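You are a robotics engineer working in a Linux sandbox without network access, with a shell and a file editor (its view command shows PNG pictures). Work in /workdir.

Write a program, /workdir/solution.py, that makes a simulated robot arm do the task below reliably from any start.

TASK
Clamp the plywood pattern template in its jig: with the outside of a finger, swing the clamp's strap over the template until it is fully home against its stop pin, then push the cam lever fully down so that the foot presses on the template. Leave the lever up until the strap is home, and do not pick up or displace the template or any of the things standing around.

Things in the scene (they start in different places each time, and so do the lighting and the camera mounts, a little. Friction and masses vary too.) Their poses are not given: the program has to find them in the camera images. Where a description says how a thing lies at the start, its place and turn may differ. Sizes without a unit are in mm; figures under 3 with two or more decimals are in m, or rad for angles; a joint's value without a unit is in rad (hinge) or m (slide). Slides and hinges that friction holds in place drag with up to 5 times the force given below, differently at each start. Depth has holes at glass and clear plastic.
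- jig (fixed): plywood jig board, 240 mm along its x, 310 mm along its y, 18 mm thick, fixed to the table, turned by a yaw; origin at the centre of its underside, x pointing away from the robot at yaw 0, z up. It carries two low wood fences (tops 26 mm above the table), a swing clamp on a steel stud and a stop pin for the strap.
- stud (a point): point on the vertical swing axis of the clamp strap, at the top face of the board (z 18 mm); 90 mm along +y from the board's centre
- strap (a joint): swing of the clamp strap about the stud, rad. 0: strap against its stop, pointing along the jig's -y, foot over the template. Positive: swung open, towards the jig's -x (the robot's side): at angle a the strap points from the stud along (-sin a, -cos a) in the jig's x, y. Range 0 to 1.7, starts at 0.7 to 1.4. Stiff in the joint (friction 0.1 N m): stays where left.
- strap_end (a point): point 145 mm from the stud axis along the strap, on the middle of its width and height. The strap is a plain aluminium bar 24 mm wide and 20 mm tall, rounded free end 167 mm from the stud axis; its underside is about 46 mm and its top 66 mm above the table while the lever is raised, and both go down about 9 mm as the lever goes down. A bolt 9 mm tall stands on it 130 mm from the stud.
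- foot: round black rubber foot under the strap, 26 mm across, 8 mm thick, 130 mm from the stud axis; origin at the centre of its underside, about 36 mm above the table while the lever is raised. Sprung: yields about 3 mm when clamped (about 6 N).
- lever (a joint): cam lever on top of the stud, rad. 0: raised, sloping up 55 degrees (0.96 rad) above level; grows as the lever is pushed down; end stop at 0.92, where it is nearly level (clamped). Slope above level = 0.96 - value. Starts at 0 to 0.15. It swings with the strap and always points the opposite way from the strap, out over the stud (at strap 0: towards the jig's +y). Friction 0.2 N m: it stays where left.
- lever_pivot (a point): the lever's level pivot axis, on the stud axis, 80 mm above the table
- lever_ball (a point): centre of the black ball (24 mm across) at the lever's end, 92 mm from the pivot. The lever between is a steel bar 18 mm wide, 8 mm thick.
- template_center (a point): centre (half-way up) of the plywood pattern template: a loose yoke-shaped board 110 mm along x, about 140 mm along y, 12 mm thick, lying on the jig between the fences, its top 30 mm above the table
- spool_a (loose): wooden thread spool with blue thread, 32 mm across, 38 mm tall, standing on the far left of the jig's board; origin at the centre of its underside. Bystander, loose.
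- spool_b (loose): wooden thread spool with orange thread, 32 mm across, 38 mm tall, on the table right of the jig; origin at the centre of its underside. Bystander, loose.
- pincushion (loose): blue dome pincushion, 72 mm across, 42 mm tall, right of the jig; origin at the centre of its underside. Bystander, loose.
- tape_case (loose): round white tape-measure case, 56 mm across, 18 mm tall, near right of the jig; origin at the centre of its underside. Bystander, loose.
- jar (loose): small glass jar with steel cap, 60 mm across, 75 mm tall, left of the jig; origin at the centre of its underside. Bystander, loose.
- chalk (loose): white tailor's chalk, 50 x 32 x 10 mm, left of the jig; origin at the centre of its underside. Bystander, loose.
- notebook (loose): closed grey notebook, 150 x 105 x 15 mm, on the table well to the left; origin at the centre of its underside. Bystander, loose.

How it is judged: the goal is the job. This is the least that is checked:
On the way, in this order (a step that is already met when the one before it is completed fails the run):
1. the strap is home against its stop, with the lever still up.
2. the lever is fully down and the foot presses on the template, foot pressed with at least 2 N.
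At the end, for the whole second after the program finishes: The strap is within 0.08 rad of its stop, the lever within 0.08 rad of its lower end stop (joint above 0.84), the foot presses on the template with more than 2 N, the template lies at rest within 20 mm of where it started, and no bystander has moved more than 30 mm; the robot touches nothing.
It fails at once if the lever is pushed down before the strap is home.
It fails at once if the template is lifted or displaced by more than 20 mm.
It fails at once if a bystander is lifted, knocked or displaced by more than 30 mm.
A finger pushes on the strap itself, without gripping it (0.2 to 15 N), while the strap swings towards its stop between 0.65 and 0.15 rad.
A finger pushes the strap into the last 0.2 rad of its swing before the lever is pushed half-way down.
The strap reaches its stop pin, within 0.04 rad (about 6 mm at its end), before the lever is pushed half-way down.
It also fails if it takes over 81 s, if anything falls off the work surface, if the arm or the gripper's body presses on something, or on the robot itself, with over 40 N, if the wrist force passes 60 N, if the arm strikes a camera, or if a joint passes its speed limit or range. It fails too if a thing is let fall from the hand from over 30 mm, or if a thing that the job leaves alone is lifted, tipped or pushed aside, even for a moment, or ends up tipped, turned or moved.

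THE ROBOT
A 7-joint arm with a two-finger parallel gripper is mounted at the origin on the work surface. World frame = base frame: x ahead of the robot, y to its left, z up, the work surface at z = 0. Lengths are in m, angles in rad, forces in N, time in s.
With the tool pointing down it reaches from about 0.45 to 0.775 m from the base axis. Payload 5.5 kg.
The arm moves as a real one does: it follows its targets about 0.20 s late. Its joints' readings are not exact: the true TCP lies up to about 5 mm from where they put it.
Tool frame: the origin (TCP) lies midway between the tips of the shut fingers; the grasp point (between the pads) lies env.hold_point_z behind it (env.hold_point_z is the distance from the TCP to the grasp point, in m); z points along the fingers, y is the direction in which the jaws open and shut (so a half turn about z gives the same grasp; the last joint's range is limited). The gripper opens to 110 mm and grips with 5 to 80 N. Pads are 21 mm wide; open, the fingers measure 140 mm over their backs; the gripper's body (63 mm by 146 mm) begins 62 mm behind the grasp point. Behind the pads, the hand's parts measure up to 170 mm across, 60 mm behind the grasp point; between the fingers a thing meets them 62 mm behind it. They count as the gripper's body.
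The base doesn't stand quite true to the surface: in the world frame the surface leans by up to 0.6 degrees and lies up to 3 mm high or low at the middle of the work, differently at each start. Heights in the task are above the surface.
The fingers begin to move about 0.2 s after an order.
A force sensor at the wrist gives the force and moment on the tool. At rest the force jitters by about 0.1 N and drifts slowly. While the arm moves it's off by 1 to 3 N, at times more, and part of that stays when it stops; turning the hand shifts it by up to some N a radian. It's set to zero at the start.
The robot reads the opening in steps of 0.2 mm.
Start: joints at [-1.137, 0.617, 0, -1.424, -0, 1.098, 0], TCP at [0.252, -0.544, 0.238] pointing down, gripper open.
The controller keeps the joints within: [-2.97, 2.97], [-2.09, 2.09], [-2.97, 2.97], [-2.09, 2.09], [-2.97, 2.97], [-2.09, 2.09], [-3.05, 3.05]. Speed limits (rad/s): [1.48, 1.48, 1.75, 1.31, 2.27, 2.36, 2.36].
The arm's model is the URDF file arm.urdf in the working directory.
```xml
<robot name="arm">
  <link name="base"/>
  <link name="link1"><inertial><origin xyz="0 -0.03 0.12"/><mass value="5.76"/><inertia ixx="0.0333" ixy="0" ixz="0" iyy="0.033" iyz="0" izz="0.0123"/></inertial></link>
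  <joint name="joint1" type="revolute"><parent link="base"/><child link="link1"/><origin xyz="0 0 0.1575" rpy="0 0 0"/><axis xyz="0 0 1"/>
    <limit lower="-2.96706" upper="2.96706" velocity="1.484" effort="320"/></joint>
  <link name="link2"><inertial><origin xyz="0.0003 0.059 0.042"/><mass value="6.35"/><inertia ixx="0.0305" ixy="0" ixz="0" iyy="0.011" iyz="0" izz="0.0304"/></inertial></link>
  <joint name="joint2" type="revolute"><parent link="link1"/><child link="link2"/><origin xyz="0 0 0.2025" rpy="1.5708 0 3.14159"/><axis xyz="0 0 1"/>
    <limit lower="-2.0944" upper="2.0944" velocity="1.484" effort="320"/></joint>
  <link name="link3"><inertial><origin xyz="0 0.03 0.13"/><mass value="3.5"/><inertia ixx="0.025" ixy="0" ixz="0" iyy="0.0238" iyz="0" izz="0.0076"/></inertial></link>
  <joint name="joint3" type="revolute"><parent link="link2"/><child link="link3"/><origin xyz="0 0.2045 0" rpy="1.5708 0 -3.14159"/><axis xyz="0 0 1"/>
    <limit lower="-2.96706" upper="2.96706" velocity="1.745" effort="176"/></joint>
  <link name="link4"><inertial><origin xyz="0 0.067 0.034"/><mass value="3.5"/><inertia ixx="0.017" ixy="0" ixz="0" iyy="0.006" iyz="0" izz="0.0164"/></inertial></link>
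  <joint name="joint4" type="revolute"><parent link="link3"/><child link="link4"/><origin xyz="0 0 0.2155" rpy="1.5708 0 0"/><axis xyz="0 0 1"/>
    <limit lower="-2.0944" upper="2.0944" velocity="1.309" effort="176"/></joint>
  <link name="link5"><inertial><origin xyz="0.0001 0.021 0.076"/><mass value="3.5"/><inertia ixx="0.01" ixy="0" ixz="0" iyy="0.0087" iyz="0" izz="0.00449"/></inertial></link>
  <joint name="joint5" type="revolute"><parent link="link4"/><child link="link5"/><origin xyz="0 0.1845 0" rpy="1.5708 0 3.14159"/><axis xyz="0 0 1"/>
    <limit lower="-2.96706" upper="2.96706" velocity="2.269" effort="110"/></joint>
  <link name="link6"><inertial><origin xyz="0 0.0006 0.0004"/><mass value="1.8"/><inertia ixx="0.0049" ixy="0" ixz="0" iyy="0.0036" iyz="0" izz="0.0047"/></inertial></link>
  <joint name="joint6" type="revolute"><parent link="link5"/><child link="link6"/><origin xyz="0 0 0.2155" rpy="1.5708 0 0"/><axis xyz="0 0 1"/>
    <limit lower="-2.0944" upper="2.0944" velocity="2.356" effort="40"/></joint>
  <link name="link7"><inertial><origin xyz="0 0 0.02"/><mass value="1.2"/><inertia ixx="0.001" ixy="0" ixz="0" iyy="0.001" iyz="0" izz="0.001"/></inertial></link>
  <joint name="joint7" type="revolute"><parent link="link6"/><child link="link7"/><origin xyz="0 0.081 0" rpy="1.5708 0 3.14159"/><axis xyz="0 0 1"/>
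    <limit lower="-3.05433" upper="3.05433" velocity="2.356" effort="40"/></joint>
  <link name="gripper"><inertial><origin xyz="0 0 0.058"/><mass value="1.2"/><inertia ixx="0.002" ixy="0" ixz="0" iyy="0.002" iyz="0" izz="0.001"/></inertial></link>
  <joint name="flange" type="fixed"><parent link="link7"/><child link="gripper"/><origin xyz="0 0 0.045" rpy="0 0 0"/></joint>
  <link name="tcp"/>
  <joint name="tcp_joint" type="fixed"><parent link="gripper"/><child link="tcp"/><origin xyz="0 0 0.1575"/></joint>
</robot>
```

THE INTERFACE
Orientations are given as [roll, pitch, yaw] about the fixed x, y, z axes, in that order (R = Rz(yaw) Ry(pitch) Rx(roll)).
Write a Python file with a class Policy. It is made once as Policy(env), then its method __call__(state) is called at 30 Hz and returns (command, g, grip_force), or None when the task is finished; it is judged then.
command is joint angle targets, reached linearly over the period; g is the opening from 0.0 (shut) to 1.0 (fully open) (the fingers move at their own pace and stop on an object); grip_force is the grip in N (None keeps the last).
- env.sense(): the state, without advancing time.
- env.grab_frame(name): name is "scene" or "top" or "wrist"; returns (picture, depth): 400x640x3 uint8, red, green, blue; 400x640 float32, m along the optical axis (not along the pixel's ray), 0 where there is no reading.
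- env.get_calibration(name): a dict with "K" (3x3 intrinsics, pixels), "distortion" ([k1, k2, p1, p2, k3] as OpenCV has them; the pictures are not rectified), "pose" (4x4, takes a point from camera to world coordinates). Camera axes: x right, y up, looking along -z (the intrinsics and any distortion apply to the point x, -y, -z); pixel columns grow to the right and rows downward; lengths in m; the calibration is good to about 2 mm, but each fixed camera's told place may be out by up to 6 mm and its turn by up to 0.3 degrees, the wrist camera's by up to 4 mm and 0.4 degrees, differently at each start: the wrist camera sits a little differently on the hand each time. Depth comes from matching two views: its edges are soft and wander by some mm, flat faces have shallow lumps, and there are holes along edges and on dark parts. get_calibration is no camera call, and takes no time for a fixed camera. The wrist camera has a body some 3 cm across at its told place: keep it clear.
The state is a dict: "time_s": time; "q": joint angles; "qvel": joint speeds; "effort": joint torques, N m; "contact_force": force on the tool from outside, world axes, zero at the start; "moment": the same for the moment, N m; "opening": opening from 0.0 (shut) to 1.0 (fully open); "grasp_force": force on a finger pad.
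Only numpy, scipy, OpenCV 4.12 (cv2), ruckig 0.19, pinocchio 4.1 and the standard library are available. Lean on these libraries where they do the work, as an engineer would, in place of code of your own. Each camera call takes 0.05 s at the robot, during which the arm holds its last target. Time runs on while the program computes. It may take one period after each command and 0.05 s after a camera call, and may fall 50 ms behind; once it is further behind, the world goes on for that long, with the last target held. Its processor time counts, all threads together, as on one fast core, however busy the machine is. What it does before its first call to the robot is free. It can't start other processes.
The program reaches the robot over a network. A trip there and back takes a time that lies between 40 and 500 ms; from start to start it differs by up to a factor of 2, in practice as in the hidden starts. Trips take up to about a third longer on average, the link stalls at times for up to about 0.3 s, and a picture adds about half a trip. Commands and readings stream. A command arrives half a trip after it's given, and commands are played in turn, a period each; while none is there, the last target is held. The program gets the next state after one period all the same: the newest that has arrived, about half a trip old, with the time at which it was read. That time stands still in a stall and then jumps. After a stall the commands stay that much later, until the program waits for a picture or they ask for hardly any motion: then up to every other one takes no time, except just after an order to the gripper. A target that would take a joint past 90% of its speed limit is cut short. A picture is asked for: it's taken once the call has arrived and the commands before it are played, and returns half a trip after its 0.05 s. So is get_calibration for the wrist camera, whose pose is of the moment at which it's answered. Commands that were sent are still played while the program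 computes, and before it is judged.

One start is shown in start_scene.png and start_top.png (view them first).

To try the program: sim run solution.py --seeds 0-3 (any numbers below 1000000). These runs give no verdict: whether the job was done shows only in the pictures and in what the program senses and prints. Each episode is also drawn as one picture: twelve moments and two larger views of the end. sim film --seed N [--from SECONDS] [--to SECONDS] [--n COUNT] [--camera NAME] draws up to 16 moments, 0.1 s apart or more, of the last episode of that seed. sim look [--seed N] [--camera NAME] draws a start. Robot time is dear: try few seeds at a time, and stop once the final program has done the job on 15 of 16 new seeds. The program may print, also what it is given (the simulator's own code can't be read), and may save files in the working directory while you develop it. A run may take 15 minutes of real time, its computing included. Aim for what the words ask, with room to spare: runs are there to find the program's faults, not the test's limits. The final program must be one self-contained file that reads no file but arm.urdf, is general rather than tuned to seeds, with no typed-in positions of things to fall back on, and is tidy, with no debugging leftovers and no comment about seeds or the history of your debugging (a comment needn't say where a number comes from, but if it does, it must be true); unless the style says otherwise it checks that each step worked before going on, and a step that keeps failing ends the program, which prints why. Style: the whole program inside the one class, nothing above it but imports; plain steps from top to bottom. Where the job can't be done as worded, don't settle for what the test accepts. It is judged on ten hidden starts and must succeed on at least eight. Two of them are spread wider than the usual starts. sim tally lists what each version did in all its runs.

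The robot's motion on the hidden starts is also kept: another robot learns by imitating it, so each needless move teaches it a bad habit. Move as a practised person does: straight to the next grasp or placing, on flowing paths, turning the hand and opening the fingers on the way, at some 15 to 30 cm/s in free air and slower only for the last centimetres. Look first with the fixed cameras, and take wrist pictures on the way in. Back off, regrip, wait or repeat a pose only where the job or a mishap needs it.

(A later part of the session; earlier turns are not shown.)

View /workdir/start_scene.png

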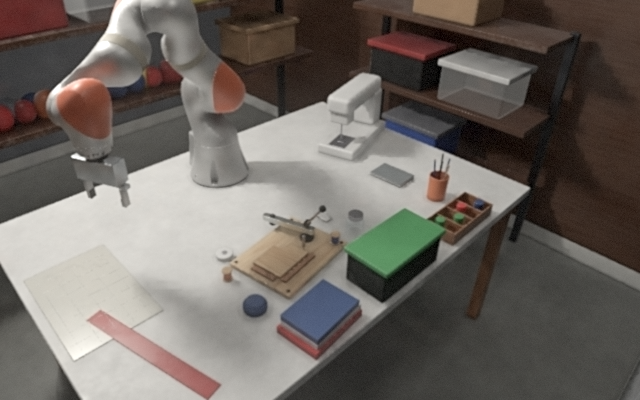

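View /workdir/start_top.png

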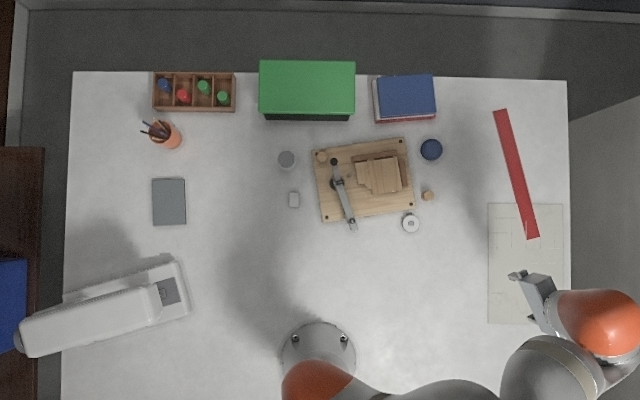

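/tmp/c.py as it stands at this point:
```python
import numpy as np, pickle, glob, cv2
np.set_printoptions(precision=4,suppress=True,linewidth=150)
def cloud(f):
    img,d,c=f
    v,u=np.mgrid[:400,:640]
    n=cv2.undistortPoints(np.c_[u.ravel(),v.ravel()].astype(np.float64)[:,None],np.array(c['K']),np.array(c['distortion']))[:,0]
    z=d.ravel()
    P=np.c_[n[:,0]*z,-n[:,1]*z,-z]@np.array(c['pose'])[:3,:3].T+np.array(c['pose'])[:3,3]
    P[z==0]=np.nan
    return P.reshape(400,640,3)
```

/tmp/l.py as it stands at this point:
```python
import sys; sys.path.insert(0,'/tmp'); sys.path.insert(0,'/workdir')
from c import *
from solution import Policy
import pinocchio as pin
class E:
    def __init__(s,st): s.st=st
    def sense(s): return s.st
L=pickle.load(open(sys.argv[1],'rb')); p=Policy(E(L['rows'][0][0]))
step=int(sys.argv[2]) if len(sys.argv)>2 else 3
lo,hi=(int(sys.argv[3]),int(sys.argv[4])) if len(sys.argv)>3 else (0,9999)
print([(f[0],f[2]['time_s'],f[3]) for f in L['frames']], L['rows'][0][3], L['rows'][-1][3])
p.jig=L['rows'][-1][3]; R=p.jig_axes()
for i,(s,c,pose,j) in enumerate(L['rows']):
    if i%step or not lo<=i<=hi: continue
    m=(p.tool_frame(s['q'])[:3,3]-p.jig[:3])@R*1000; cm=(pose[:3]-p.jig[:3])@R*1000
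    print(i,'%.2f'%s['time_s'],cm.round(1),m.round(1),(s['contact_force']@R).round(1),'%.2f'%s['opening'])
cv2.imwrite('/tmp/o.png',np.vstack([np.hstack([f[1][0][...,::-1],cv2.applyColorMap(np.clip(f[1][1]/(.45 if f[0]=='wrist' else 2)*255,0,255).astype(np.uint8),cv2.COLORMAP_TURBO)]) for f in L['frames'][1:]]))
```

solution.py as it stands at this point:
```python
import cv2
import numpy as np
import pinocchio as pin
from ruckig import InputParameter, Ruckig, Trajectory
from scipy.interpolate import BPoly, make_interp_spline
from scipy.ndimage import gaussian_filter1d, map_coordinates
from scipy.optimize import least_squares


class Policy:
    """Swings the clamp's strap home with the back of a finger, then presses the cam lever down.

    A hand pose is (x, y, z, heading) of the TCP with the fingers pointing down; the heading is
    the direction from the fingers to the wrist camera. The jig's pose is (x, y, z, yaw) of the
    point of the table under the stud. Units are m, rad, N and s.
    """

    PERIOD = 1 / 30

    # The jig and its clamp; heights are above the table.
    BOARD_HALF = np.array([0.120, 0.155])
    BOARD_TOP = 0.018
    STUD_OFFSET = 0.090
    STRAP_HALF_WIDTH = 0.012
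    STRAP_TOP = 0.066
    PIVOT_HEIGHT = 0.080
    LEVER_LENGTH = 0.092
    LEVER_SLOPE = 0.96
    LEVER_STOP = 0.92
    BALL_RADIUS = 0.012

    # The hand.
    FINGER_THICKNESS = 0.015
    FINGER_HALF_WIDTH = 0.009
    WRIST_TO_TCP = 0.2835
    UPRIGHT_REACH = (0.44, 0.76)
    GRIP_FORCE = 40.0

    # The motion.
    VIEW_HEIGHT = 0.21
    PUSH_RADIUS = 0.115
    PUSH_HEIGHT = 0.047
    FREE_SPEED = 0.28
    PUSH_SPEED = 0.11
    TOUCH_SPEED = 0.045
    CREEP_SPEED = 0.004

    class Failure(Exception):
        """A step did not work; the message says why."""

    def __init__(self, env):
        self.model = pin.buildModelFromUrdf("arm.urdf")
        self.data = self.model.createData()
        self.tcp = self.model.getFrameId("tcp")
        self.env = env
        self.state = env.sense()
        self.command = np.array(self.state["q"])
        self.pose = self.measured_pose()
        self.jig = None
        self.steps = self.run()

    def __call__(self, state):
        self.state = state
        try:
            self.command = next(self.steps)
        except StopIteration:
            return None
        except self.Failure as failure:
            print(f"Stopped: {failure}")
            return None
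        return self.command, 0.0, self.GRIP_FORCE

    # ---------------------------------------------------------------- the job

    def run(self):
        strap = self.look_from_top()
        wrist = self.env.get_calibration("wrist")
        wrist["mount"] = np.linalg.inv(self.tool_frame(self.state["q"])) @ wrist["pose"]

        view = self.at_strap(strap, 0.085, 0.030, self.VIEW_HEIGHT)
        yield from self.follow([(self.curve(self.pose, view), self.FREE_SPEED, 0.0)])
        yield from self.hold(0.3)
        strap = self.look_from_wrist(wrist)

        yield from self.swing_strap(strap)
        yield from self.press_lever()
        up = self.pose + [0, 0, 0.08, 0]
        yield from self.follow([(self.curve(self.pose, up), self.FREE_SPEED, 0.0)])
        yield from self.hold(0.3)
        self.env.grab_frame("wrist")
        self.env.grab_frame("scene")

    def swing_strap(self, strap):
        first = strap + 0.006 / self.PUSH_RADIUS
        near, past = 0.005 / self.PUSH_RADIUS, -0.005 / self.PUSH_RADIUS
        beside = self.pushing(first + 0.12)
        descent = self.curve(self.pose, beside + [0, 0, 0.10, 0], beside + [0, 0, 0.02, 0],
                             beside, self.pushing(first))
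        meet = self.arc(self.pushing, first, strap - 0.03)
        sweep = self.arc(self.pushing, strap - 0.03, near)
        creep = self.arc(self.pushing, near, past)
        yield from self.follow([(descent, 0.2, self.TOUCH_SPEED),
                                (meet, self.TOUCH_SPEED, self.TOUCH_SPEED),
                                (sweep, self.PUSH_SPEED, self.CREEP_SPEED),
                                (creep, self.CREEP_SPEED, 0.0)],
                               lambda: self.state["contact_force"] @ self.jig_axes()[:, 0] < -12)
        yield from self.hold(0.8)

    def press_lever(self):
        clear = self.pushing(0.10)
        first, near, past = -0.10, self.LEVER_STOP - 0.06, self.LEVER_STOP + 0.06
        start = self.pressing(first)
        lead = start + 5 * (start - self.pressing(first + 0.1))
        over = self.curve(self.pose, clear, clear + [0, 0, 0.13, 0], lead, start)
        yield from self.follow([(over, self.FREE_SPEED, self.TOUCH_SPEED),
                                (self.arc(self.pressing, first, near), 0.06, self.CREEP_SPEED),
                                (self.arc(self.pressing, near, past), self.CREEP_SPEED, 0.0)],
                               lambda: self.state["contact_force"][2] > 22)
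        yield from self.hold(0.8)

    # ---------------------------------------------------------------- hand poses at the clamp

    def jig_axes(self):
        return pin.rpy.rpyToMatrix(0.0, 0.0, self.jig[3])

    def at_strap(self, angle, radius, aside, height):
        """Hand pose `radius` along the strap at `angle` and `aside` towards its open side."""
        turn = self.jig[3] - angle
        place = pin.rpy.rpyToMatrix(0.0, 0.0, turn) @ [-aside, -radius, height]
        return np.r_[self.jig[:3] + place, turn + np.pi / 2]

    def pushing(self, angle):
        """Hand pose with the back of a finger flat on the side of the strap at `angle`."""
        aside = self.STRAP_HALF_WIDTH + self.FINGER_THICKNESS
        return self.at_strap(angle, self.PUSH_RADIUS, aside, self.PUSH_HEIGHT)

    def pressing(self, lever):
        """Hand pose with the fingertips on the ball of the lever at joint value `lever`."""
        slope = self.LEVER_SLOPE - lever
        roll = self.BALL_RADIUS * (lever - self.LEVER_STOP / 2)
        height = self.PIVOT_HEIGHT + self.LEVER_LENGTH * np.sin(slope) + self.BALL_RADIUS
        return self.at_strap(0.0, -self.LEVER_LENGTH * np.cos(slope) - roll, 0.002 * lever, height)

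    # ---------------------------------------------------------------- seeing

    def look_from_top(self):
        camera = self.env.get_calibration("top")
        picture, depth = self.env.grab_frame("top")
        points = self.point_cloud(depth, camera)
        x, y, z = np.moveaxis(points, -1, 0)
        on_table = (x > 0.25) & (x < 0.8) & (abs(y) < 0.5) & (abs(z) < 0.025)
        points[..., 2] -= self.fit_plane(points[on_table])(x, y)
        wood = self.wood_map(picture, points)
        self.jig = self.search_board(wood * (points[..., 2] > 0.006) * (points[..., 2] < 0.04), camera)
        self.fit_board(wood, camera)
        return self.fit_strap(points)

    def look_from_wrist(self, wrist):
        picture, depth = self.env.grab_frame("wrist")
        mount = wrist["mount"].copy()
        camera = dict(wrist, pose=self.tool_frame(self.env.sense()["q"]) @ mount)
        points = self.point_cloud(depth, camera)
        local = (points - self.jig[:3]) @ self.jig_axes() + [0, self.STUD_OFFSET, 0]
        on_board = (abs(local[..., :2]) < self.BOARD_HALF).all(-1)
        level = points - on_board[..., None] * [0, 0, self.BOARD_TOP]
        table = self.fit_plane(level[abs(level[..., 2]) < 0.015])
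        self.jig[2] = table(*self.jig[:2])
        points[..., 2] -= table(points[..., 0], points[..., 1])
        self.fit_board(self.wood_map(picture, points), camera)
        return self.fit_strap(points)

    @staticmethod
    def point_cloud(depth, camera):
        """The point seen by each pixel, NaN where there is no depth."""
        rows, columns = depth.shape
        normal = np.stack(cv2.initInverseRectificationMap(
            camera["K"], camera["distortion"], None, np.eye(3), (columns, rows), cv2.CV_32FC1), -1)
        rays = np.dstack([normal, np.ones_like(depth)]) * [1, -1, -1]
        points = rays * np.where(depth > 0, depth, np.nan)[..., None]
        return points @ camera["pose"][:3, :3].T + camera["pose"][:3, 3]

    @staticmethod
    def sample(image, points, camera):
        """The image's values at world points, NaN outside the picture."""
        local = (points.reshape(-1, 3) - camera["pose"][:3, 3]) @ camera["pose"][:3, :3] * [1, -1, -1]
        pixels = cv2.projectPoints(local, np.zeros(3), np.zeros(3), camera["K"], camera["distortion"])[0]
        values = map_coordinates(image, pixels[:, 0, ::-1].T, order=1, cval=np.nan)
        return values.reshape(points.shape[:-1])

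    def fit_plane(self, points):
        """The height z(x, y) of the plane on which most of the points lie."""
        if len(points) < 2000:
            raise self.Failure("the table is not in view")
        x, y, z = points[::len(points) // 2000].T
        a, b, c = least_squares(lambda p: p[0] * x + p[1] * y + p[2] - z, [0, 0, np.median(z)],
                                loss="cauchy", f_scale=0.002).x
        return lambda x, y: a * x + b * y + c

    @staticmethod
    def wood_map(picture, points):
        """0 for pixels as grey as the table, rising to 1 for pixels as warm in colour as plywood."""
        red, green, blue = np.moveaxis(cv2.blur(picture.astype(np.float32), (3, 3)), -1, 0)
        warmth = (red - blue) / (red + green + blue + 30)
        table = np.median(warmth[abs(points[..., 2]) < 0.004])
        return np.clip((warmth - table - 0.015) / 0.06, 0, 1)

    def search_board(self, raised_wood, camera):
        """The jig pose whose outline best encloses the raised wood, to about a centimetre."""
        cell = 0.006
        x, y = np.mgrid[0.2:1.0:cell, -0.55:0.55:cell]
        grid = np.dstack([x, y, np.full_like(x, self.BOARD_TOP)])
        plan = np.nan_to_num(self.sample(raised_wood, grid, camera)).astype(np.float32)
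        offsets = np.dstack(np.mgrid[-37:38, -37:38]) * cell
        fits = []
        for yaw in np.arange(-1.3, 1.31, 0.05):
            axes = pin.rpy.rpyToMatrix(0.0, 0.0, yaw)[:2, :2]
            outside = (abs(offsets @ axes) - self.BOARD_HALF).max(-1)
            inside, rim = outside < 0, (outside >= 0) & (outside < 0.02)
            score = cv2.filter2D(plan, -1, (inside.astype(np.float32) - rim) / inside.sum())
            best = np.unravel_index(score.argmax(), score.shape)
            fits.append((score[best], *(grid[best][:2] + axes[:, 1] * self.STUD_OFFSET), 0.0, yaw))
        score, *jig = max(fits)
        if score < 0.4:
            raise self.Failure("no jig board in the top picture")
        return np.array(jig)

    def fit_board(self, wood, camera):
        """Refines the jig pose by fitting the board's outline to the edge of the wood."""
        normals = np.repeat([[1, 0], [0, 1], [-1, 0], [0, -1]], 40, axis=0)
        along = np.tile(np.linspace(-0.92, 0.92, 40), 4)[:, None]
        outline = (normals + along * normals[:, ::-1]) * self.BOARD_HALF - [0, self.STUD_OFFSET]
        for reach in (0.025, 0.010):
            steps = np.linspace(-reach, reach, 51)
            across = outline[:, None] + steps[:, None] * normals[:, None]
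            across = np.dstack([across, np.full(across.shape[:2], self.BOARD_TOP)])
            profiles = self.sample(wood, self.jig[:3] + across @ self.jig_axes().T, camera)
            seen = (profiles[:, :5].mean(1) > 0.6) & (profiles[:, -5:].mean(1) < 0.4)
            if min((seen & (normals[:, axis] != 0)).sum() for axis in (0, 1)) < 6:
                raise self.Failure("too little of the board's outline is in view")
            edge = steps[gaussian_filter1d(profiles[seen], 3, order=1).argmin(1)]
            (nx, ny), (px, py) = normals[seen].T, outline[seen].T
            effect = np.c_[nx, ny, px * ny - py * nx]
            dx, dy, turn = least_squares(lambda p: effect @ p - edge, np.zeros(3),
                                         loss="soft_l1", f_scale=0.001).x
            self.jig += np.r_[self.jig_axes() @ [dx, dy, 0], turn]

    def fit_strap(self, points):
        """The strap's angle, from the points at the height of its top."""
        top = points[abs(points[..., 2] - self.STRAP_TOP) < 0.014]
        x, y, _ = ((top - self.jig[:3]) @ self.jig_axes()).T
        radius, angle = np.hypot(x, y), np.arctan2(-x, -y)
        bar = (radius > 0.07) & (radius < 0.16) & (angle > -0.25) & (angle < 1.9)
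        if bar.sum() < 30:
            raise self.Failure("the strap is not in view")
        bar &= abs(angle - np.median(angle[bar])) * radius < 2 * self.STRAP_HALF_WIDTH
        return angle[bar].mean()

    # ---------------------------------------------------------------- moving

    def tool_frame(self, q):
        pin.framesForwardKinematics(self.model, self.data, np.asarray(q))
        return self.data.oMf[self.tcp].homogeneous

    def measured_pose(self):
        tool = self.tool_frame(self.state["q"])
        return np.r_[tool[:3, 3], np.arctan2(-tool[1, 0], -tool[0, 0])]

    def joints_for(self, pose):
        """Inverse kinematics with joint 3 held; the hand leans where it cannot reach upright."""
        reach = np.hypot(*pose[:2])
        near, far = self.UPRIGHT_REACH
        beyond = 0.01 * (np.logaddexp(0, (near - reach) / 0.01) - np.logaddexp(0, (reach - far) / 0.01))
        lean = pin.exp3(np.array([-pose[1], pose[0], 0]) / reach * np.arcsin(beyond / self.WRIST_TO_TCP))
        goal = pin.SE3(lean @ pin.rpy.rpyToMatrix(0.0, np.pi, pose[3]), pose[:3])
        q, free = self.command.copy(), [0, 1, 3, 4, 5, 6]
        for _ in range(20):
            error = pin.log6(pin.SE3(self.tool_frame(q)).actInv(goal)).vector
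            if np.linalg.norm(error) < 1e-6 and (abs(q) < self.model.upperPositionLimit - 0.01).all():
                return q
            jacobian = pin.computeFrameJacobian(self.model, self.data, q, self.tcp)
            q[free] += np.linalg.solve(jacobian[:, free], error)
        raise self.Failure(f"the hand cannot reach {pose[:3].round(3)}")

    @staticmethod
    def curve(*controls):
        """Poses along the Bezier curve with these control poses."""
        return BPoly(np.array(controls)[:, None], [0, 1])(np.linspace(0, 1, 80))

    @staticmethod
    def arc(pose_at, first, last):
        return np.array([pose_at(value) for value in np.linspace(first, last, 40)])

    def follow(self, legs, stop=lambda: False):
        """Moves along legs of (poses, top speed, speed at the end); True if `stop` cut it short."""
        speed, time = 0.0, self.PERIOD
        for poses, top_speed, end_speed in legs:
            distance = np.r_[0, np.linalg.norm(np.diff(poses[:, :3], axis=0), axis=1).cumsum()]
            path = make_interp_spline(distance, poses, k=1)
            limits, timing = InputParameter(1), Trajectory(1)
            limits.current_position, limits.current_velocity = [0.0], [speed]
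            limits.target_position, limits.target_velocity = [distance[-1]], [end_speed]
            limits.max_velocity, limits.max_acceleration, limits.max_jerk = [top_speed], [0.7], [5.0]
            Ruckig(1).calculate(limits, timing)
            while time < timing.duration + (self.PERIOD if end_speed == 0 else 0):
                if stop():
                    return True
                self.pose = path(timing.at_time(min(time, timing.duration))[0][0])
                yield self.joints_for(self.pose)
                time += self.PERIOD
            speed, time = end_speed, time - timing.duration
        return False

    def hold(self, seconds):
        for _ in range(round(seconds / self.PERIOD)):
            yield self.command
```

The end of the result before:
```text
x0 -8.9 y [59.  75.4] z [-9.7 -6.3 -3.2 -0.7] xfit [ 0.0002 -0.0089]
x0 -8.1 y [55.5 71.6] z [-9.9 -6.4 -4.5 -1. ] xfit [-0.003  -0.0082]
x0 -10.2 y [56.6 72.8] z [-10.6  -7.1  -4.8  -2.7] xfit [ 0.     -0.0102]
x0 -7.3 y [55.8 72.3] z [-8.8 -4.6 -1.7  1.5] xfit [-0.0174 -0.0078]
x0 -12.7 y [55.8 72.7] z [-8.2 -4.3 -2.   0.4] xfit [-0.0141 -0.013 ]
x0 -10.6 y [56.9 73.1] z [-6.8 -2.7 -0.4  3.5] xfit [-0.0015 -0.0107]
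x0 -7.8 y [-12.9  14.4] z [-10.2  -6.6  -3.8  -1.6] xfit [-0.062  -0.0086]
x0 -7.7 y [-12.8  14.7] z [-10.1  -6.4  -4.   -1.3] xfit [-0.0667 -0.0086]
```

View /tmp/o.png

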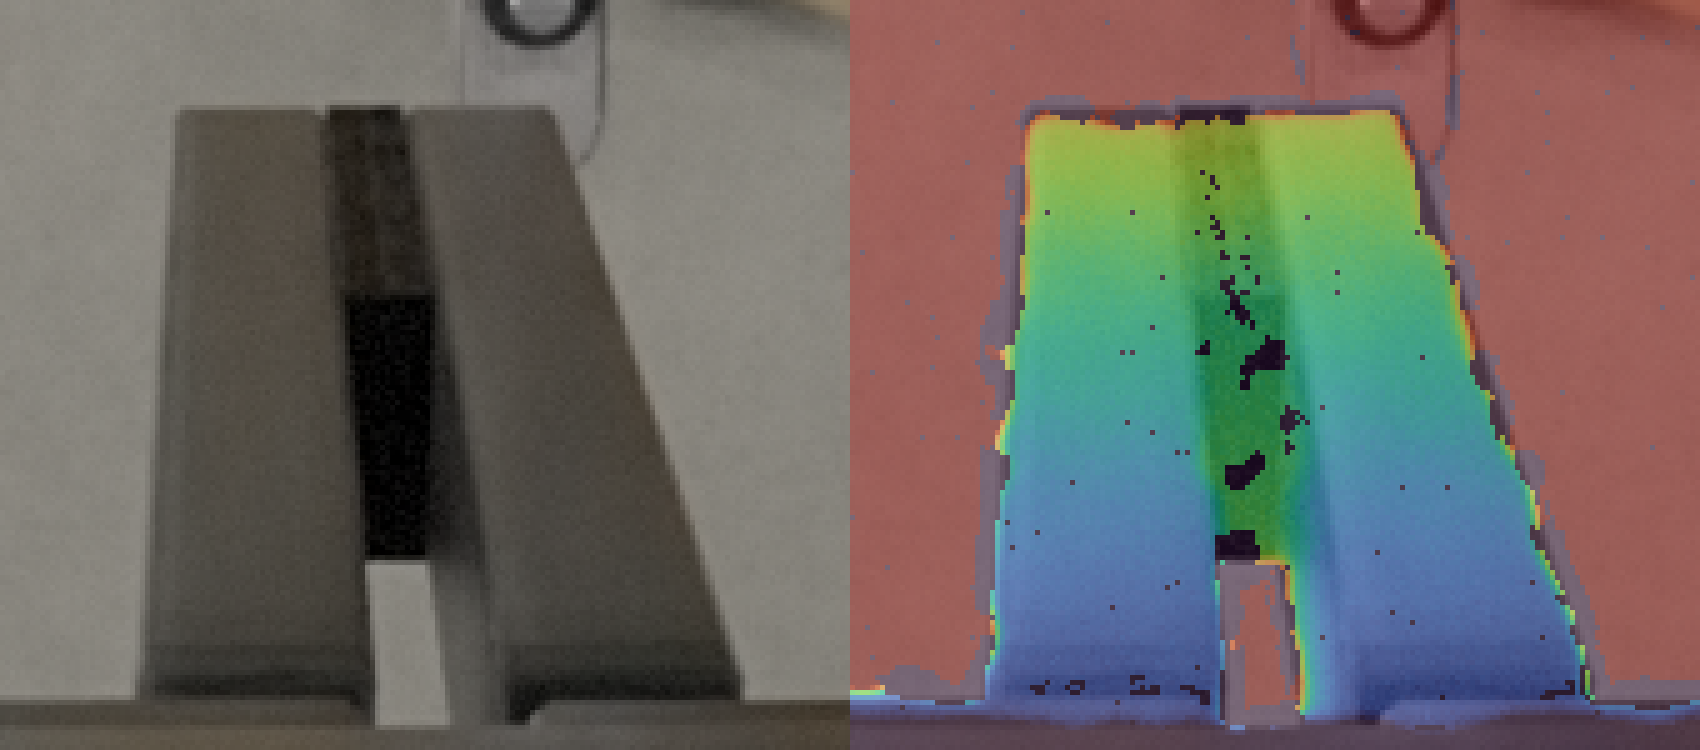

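```bash
cd /workdir; cat > /tmp/e.py <<'E'
s=open('solution.py').read()
a=s.index('    # ---------------------------------------------------------------- the job')
b=s.index('    # ---------------------------------------------------------------- hand poses')
s=s[:a]+'''    # ---------------------------------------------------------------- the job

    def run(self):
        # 1. Find the jig and the strap from above.
        strap = self.look_from_top()

        # 2. Take a close look on the way in and swing the strap until its stop is felt.
        for _ in range(self.TRIES):
            yield from self.go_to_rest(self.at_strap(strap, 0.085, 0.030, self.VIEW_HEIGHT))
            strap = self.look_at_strap()
            if (yield from self.swing_strap(strap)):
                break
            print("The strap's stop was not felt where it should be.")
            yield from self.go_to_rest(self.pose + [0, 0, 0.1, 0])
            strap = self.look_at_strap()
        else:
            raise self.Failure("the strap does not go home, so the lever was left up")

        # 3. Press the lever until its stop is felt, lift the hand off and check the clamp.
        clear = self.pushing(0.10)
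        way_in = [clear, clear + [0, 0, 0.13, 0]]
        lever = 0.0
        for _ in range(self.TRIES):
            felt = yield from self.press_lever(lever, way_in)
            yield from self.go_to_rest(self.pose + [0, 0, 0.085, 0])
            strap, lever = self.look_at_lever()
            if abs(strap) > self.CLAMP_TOLERANCE:
                raise self.Failure(f"the strap is {strap:.2f} rad off its stop after pressing the lever")
            if felt and lever > self.LEVER_STOP - self.CLAMP_TOLERANCE:
                print(f"Clamped: strap at {strap:.3f} rad, lever at {lever:.3f} rad.")
                return
            print(f"The lever is not surely down (seen at {lever:.2f} rad).")
            way_in = []
        raise self.Failure("the lever does not go fully down")

    def swing_strap(self, strap):
        """Comes down beside the strap and sweeps it home; True if it met its stop."""
        near, past = self.FEEL_RANGE / self.PUSH_RADIUS
        touch = max(strap, near + 0.05)
        beside = self.pushing(touch + 0.17)
        descent = self.curve(self.pose, beside + [0, 0, 0.10, 0], beside + [0, 0, 0.02, 0],
                             beside, self.pushing(touch + 0.05))
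        arrived = yield from self.follow([
            (descent, self.FREE_SPEED, self.TOUCH_SPEED),
            (self.arc(self.pushing, touch + 0.05, touch - 0.02), self.TOUCH_SPEED, self.TOUCH_SPEED),
            (self.arc(self.pushing, touch - 0.02, near), self.PUSH_SPEED, self.CREEP_SPEED)])
        return arrived and (yield from self.feel_for_stop(self.pushing(past)))

    def press_lever(self, lever, way_in):
        """Goes over to the ball by way of `way_in` and rides it down; True if it met its stop."""
        near, past = self.LEVER_STOP - self.FEEL_RANGE / self.LEVER_LENGTH
        first = min(lever, near) - 0.10
        start = self.pressing(first)
        lead_in = start + 5 * (start - self.pressing(first + 0.1))
        arrived = yield from self.follow([
            (self.curve(self.pose, *way_in, lead_in, start), self.FREE_SPEED, self.PRESS_SPEED),
            (self.arc(self.pressing, first, near), self.PRESS_SPEED, self.CREEP_SPEED)])
        return arrived and (yield from self.feel_for_stop(self.pressing(past)))

'''+s[b:]
a=s.index('    def look_from_wrist'); b=s.index('    @staticmethod\n    def point_cloud')
s=s[:a]+'''    def look_at_strap(self):
        """Refines the jig pose from a wrist picture and returns the strap's angle."""
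        picture, points, camera = self.wrist_view()
        local = (points - self.jig[:3]) @ self.jig_axes() + [0, self.STUD_OFFSET, 0]
        on_board = (abs(local[..., :2]) < self.BOARD_HALF).all(-1)
        level = points - on_board[..., None] * [0, 0, self.BOARD_TOP]
        table = self.fit_plane(level[abs(level[..., 2]) < 0.02])
        self.jig[2] = table(*self.jig[:2])
        points[..., 2] -= table(points[..., 0], points[..., 1])
        self.fit_board(self.wood_map(picture, points), camera)
        return self.fit_strap(points)

    def look_at_lever(self):
        """The joint values of the strap and the lever, from the ball in a wrist picture."""
        points = self.wrist_view()[1].reshape(-1, 3)
        points = (points - self.jig[:3]) @ self.jig_axes() - [0, 0, self.PIVOT_HEIGHT]
        shell = abs(np.linalg.norm(points, axis=1) - self.LEVER_LENGTH) < 0.8 * self.BALL_RADIUS
        ball = points[shell & (points[:, 2] > 0.004) & (abs(points[:, 0]) < 0.6 * points[:, 1])]
        if len(ball) < 50:
            raise self.Failure("the lever's ball is not in view")
        guess = np.median(ball, axis=0) - [0, 0, 0.8 * self.BALL_RADIUS]
        x, y, z = least_squares(lambda centre: np.linalg.norm(ball - centre, axis=1) - self.BALL_RADIUS,
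                                guess, loss="soft_l1", f_scale=0.001).x
        return np.arctan2(x, y), self.LEVER_SLOPE - np.arctan2(z, np.hypot(x, y))

    def wrist_view(self):
        """A wrist picture, its world points and its camera, placed by the shut fingers it shows."""
        picture, depth = self.env.grab_frame("wrist")
        tool = self.tool_frame(self.env.sense()["q"])
        points = self.point_cloud(depth, self.wrist)
        x, y, z = np.moveaxis(points, -1, 0)
        fingers = points[(abs(x + self.FINGER_HALF_WIDTH) < 0.008) & (abs(y) < 0.025) & (abs(z + 0.01) < 0.02)]
        if len(fingers) < 500:
            raise self.Failure("the shut fingers are not in the wrist picture")
        face, eye = np.median(fingers[:, 0]), self.wrist["pose"][:3, 3]
        outline = eye + (fingers - eye) * (face - eye[0]) / (fingers[:, :1] - eye[0])
        error = [face + self.FINGER_HALF_WIDTH, np.percentile(outline[:, 1], [5, 95]).mean(),
                 np.percentile(outline[:, 2], 98) + self.TIP_UNSEEN]
        tool[:3, 3] -= tool[:3, :3] @ error
        return picture, points @ tool[:3, :3].T + tool[:3, 3], dict(self.wrist, pose=tool @ self.wrist["pose"])

'''+s[b:]
a=s.index('    def follow')
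s=s[:a]+'''    def follow(self, legs, guarded=True):
        """Moves along legs of (poses, top speed, speed at the end); False if the hand is blocked."""
        speed, time = 0.0, self.PERIOD
        for poses, top_speed, end_speed in legs:
            distance = np.r_[0, np.linalg.norm(np.diff(poses[:, :3], axis=0), axis=1).cumsum()]
            path = make_interp_spline(distance, poses, k=1)
            limits, timing = InputParameter(1), Trajectory(1)
            limits.current_position, limits.current_velocity = [0.0], [speed]
            limits.target_position, limits.target_velocity = [distance[-1]], [end_speed]
            limits.max_velocity, limits.max_acceleration, limits.max_jerk = [top_speed], [0.7], [4.0]
            Ruckig(1).calculate(limits, timing)
            while time < timing.duration:
                if guarded and self.blocked():
                    return False
                yield self.step_to(path(timing.at_time(time)[0][0]))
                time += self.PERIOD
            speed, time = end_speed, time - timing.duration
        return True

    def go_to_rest(self, pose):
        """Moves straight to a pose in free air and lets the lagging arm settle for a picture."""
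        yield from self.follow([(self.curve(self.pose, pose), self.FREE_SPEED, 0.0)], guarded=False)
        for _ in range(round(self.SETTLE_TIME / self.PERIOD)):
            yield self.step_to(pose)

    def feel_for_stop(self, goal):
        """Creeps towards `goal`; True as soon as the resistance jumps above the joint's drag."""
        start = self.pose
        length = np.linalg.norm((goal - start)[:3])
        direction = (goal - start) / length
        travelled, drag, last_reading = 0.0, np.inf, None
        while travelled < length and not self.blocked():
            resistance = -self.state["contact_force"] @ direction[:3]
            # The readings lag, and the force is only trustworthy once they show the arm slowed down.
            if (self.measured_pose() - start)[:3] @ direction[:3] > -0.004:
                drag = min(drag, resistance)
            if resistance > drag + self.STOP_FORCE:
                return True
            # While the link stalls there is no fresh force reading, so the hand waits.
            if self.state["time_s"] != last_reading:
                travelled += self.CREEP_SPEED * self.PERIOD
            last_reading = self.state["time_s"]
            yield self.step_to(start + travelled * direction)
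        return False

    def blocked(self):
        return np.linalg.norm(self.state["contact_force"]) > self.BLOCKED_FORCE

    def step_to(self, pose):
        self.pose = pose
        return self.joints_for(pose)
'''
s=s.replace('''    FINGER_HALF_WIDTH = 0.009
''','''    FINGER_HALF_WIDTH = 0.010
    TIP_UNSEEN = 0.003  # the end of the fingertips that the depth picture leaves out
''').replace('''    TOUCH_SPEED = 0.045
    CREEP_SPEED = 0.004
''','''    PRESS_SPEED = 0.065
    TOUCH_SPEED = 0.045
    CREEP_SPEED = 0.005
    SETTLE_TIME = 0.4

    # The checks.
    FEEL_RANGE = np.array([0.004, -0.012])  # how far short of a stop the creep begins and ends
    STOP_FORCE = 4.0
    BLOCKED_FORCE = 38.0
    CLAMP_TOLERANCE = 0.06
    TRIES = 3
''').replace('''        self.jig = None
''','''        self.wrist = env.get_calibration("wrist")
        self.wrist["pose"] = np.linalg.inv(self.tool_frame(self.command)) @ self.wrist["pose"]
        self.jig = None
''')
open('solution.py','w').write(s)
E
python3 /tmp/e.py
cat > /tmp/r.py <<'E'
import sys; sys.path.insert(0,'/tmp'); sys.path.insert(0,'/workdir')
from c import *
from solution import Policy
import time
class E:
    def __init__(s,L): s.L=L; s.st=L['rows'][0][0]; s.i=0
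    def sense(s): return s.st
    def get_calibration(s,n): return dict(s.L['cal'][n])
    def grab_frame(s,n):
        f=s.L['frames'][s.i]; assert f[0]==n; s.i+=1; s.st=f[2]; return f[1]
def replay(f):
    L=pickle.load(open(f,'rb')); p=Policy(E(L)); t=time.process_time()
    a0=p.look_from_top(); j0=p.jig.copy(); t1=time.process_time(); a=p.look_at_strap(); t2=time.process_time(); lv=p.look_at_lever()
    return L,p,a0,j0,a,lv,(t1-t,t2-t1,time.process_time()-t2)
def stops(L,p):
    R=p.jig_axes(); M=np.array([(p.tool_frame(r[0]['q'])[:3,3]-p.jig[:3])@R for r in L['rows']])*1e3
    F=np.array([r[0]['contact_force']@R for r in L['rows']])
    out=[]
    for sel,f,pos in (((M[:,2]<55)&(M[:,0]>-36),-F[:,0],M[:,0]+27),((M[:,1]>80)&(M[:,2]<104)&(np.arange(len(M))>150),F[:,2],95.68-M[:,2])):
        i=np.flatnonzero(sel); k=i[f[i].argmax()]; base=f[i[i<k]].min(); j=k
        while f[j]>base+1.5: j-=1
        out+=[pos[j],f[k]-base]
    return out,M,F
if __name__=='__main__':
  for f in sys.argv[1:]:
    L,p,a0,j0,a,lv,t=replay(f); o,M,F=stops(L,p)
    print(f[5:-4],'jig',p.jig,'d',((p.jig-j0)*1e3).round(1),'a %.3f %.3f'%(a0,a),'end %.3f %.3f'%lv,'strap %.1fmm %.0fN lever %.1fmm %.0fN'%tuple(o),np.round(t,2))
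E
python3 /tmp/r.py data/r*; cat solution.py wrap.txt > dev.py; sim run dev.py --seeds 1-5
```

```text
r20853343 jig [0.5971 0.0005 0.0036 0.0499] d [ 2.5  3.3  3.6 -6.8] a 1.184 1.130 end -0.018 0.913 strap 0.3mm 11N lever 0.3mm 23N [0.47 0.28 0.29]
seed 1: ran (17.3 s, 0.24 s of it while the program computed)
  peaks (forces smoothed over 0.04 s; joint_speed as a share of its limit): {'wrist_N': 25.86, 'joint_speed': 0.45}
  printed:
    Clamped: strap at -0.009 rad, lever at 0.924 rad.
    data/r21041907.pkl
seed 2: ran (16.35 s, 0.21 s of it while the program computed)
  peaks (forces smoothed over 0.04 s; joint_speed as a share of its limit): {'wrist_N': 28.95, 'joint_speed': 0.45}
  printed:
    Clamped: strap at -0.029 rad, lever at 0.916 rad.
    data/r21038004.pkl
seed 3: ran (16.06 s, 0.22 s of it while the program computed)
  peaks (forces smoothed over 0.04 s; joint_speed as a share of its limit): {'wrist_N': 28.03, 'joint_speed': 0.44}
  printed:
    Clamped: strap at -0.013 rad, lever at 0.918 rad.
    data/r21039619.pkl
seed 4: ran (16.87 s, 0.22 s of it while the program computed)
  peaks (forces smoothed over 0.04 s; joint_speed as a share of its limit): {'wrist_N': 26.18, 'joint_speed': 0.44}
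  printed:
    Clamped: strap at -0.012 rad, lever at 0.922 rad.
    data/r21041495.pkl
seed 5: ran (16.37 s, 0.24 s of it while the program computed)
  peaks (forces smoothed over 0.04 s; joint_speed as a share of its limit): {'wrist_N': 25.32, 'joint_speed': 0.48}
  printed:
    Clamped: strap at -0.025 rad, lever at 0.924 rad.
    data/r21069048.pkl
seed 1 drawn, picture: /workdir/pics/film_12_1.png
seed 2 drawn, picture: /workdir/pics/film_12_2.png
seed 3 drawn, picture: /workdir/pics/film_12_3.png
seed 4 drawn, picture: /workdir/pics/film_12_4.png
seed 5 drawn, picture: /workdir/pics/film_12_5.png
5 run
```

```bash
cd /workdir; python3 /tmp/r.py data/r*; python3 /tmp/l.py data/r21038004.pkl 3 75 999
```

View /workdir/pics/film_12_2.png

```text
r20853343 jig [0.5971 0.0005 0.0036 0.0499] d [ 2.5  3.3  3.6 -6.8] a 1.184 1.130 end -0.018 0.913 strap 0.3mm 11N lever 0.3mm 23N [0.61 0.3  0.32]
r21038004 jig [ 0.6322 -0.0289  0.0006 -0.0741] d [  2.4  -2.5   0.6 -13.3] a 1.090 1.060 end -0.029 0.916 strap -0.2mm 15N lever 0.3mm 27N [0.54 0.28 0.35]
r21039619 jig [ 0.514   0.031  -0.0012  0.4148] d [  4.9   3.4  -1.2 -23.3] a 0.940 0.914 end -0.013 0.918 strap 0.9mm 15N lever 1.3mm 27N [0.63 0.28 0.32]
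r21041495 jig [0.5705 0.1367 0.004  0.0243] d [ 4.5 -1.8  4.  -4.1] a 0.772 0.752 end -0.012 0.922 strap 1.1mm 16N lever 1.1mm 25N [0.56 0.26 0.28]
r21041907 jig [ 0.6029  0.0927  0.0021 -0.1865] d [  6.2  -5.7   2.1 -15.7] a 0.735 0.721 end -0.008 0.924 strap 1.7mm 16N lever 2.6mm 24N [0.59 0.27 0.3 ]
r21069048 jig [ 0.5648 -0.006   0.0006 -0.1083] d [  5.   -1.4   0.6 -12.8] a 1.283 1.269 end -0.025 0.924 strap 0.8mm 14N lever 0.6mm 23N [0.59 0.26 0.32]
Traceback (most recent call last):
  File "/tmp/l.py", line 8, in <module>
    L=pickle.load(open(sys.argv[1],'rb')); p=Policy(E(L['rows'][0][0]))
                                             ~~~~~~^^^^^^^^^^^^^^^^^^^^
  File "/workdir/solution.py", line 69, in __init__
    self.wrist = env.get_calibration("wrist")
                 ^^^^^^^^^^^^^^^^^^^
AttributeError: 'E' object has no attribute 'get_calibration'
```

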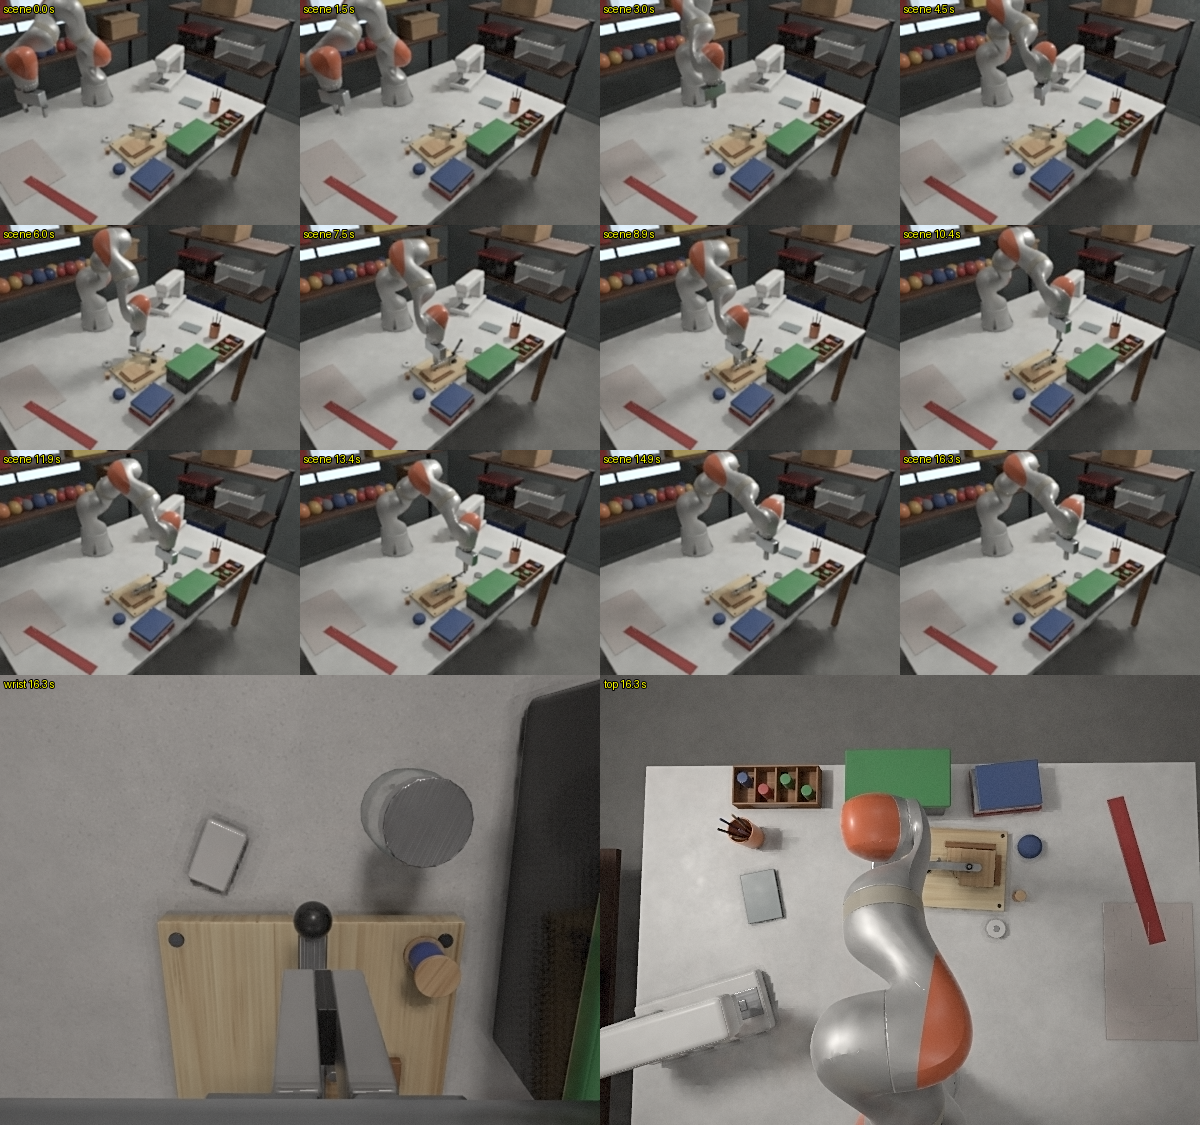

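```bash
cd /workdir; cat > /tmp/v.py <<'E'
import sys; sys.path.insert(0,'/tmp')
from r import *
ims=[]
for f in sys.argv[1:]:
    L=pickle.load(open(f,'rb')); p=Policy(E(L)); p.look_from_top()
    keep={}; fb=p.fit_board
    def g(w,c): keep.update(w=w,c=c); fb(w,c)
    p.fit_board=g; a=p.look_at_strap(); cam=keep['c']; im=L['frames'][1][1][0][...,::-1].copy()
    def px(P):
        l=(np.array(P)-cam['pose'][:3,3])@cam['pose'][:3,:3]*[1,-1,-1]
        return (cv2.projectPoints(l,np.zeros(3),np.zeros(3),cam['K'],cam['distortion'])[0][:,0]*16).round().astype(np.int32)
    im=cv2.addWeighted(im,1,np.dstack([keep['w']*90,0*keep['w'],0*keep['w']]).astype(np.uint8),1,0)
    C=np.array([(1,1),(1,-1),(-1,-1),(-1,1),(1,1)]); 
    print(f)
    for i in range(4):
        P=np.array([[x*.12,y*.155-.09,.018] for x,y in np.linspace(C[i],C[i+1],22)[1:-1]])
        for q in px(p.jig[:3]+P@p.jig_axes().T): cv2.circle(im,q,20,(0,0,255),-1,cv2.LINE_AA,4)
        n=np.r_[(C[i]+C[i+1])/2,0]; st=np.linspace(-.008,.008,81)
        pr=p.sample(keep['w'],p.jig[:3]+(P[:,None]+st[:,None]*n)@p.jig_axes().T,cam)
        print('  ',n[:2],np.round(pr.mean(1)*16-8,1))
    cv2.polylines(im,[px([p.at_strap(a,r,s,.066)[:3] for r,s in((0,.012),(.167,.012),(.167,-.012),(0,-.012))])],True,(0,255,0),1,cv2.LINE_AA,4)
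    ims.append(im)
cv2.imwrite('/tmp/o.png',np.hstack([np.vstack(ims[i:i+2]) for i in (0,2,4)]))
E
python3 /tmp/v.py data/r*
```

View /tmp/o.png

```text
data/r20853343.pkl
   [1. 0.] [nan nan nan nan nan nan nan nan nan nan nan nan nan nan nan nan nan nan nan nan]
   [ 0. -1.] [ nan  nan  nan  nan  nan  nan  nan  nan  nan -2.  -2.1 -2.5 -2.1 -2.1 -2.  -2.  -2.5 -2.6 -2.8 -3.6]
   [-1.  0.] [-2.  -1.2 -0.7 -0.1 -0.1 -0.1 -0.2 -0.3 -0.1  0.  -1.1 -8.  -8.  -0.3 -0.2 -0.5 -0.5 -0.7 -0.7 -1.5]
   [0. 1.] [-2.5 -2.5 -2.1 -2.2 -1.9 -1.9 -1.9 -2.1 -2.3 -2.1 -2.1 -2.2  nan  nan  nan  nan  nan  nan  nan  nan]
data/r21038004.pkl
   [1. 0.] [ nan  nan  nan  nan  nan  nan  nan  nan  nan  nan  nan  nan -1.8 -1.7 -1.8 -1.9  nan  nan  nan  nan]
   [ 0. -1.] [ nan  nan  nan  nan  nan  nan  nan -1.  -1.2 -1.5 -1.5 -1.7 -1.7 -1.6 -1.8 -0.9 -1.1 -1.7 -2.3 -3. ]
   [-1.  0.] [-1.  -0.6 -0.8 -0.9 -1.  -1.  -0.8 -0.1 -0.1 -0.2 -8.  -8.  -2.  -0.4 -0.3 -0.2 -0.1 -0.2 -0.2 -0.3]
   [0. 1.] [-1.2 -1.6 -1.5 -1.8 -1.5 -1.6 -1.8 -1.3 -1.3 -1.3 -1.3 -1.3  nan  nan  nan  nan  nan  nan  nan  nan]
data/r21039619.pkl
   [1. 0.] [nan nan nan nan nan nan nan nan nan nan 0.6 0.6 0.6 0.6 0.6 nan nan nan nan nan]
   [ 0. -1.] [ nan  nan  nan  nan  nan  0.5  0.4  0.3 -0.1 -0.  -0.2 -0.3 -0.4 -0.3 -0.7 -0.9 -0.9 -1.4 -1.5 -2. ]
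   [-1.  0.] [-0.4 -0.3 -0.1 -0.1 -0.2 -0.1 -0.3  0.1 -7.5 -8.  -8.  -0.4  0.1 -0.1 -0.1  0.3  0.2  0.2  0.  -0.1]
   [0. 1.] [-0.6 -0.6 -0.8 -0.9 -0.7 -0.9 -0.6 -0.6 -0.7 -0.5  nan  nan  nan  nan  nan  nan  nan  nan  nan  nan]
data/r21041495.pkl
   [1. 0.] [ nan  nan  nan  nan  nan  nan  nan -0.6 -0.6 -0.8 -0.6 -0.7 -0.7 -0.9 -0.9 -0.8 -0.9 -0.9  nan  nan]
   [ 0. -1.] [ nan  0.  -0.4 -0.6 -0.4 -0.6 -0.4 -0.3 -0.6 -0.4 -0.7 -0.4 -0.8 -1.  -0.3 -1.3 -1.2 -0.7 -0.5 -1.4]
   [-1.  0.] [-1.7 -1.2 -1.1 -1.1 -1.2  1.3 -5.8 -6.  -5.7 -0.8 -0.6 -0.6 -0.5 -0.4 -0.2 -0.4 -0.4 -0.4 -0.6 -1.4]
   [0. 1.] [-1.1 -1.9 -1.7 -1.8 -2.5 -2.2 -1.6 -1.6 -1.9 -1.2  nan  nan  nan  nan  nan  nan  nan  nan  nan  nan]
data/r21041907.pkl
   [1. 0.] [ nan  nan  nan  nan  nan  nan  nan -1.5 -1.5 -1.6 -1.7 -1.9 -2.1 -2.1 -2.  -2.2 -2.1 -2.1  nan  nan]
   [ 0. -1.] [ nan -1.5 -0.9 -1.1 -1.  -0.8 -1.1 -1.  -1.2 -1.  -0.8 -0.5 -0.3 -0.7 -0.4 -0.   0.3  0.1 -0.3 -0.6]
   [-1.  0.] [ 0.4 -0.6 -0.7 -0.7 -0.7  1.4 -3.8 -5.  -0.7 -0.7 -0.7 -0.7 -0.8 -0.9 -1.1 -1.  -1.1 -1.1 -1.1 -1.2]
   [0. 1.] [-3.  -2.9 -3.5 -2.9 -3.  -3.  -3.2 -3.2 -3.1 -3.5  nan  nan  nan  nan  nan  nan  nan  nan  nan  nan]
data/r21069048.pkl
   [1. 0.] [nan nan nan nan nan nan nan nan nan nan nan nan nan nan nan nan nan nan nan nan]
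   [ 0. -1.] [ nan  nan  nan  nan  nan  nan  nan  nan  nan  nan  nan -3.  -3.  -3.2 -2.9  1.7  3.6 -3.1 -3.  -3.3]
   [-1.  0.] [-0.3 -0.1 -0.3 -0.1 -0.2 -0.3 -0.3 -0.2 -0.2  0.7  0.4 -0.  -8.  -8.  -0.2  0.  -0.1 -0.  -0.  -0.1]
   [0. 1.] [-0.5 -0.2 -0.7 -0.7 -0.5 -0.8 -0.6 -0.7 -1.1 -0.7 -0.9 -0.9  nan  nan  nan  nan  nan  nan  nan  nan]
```

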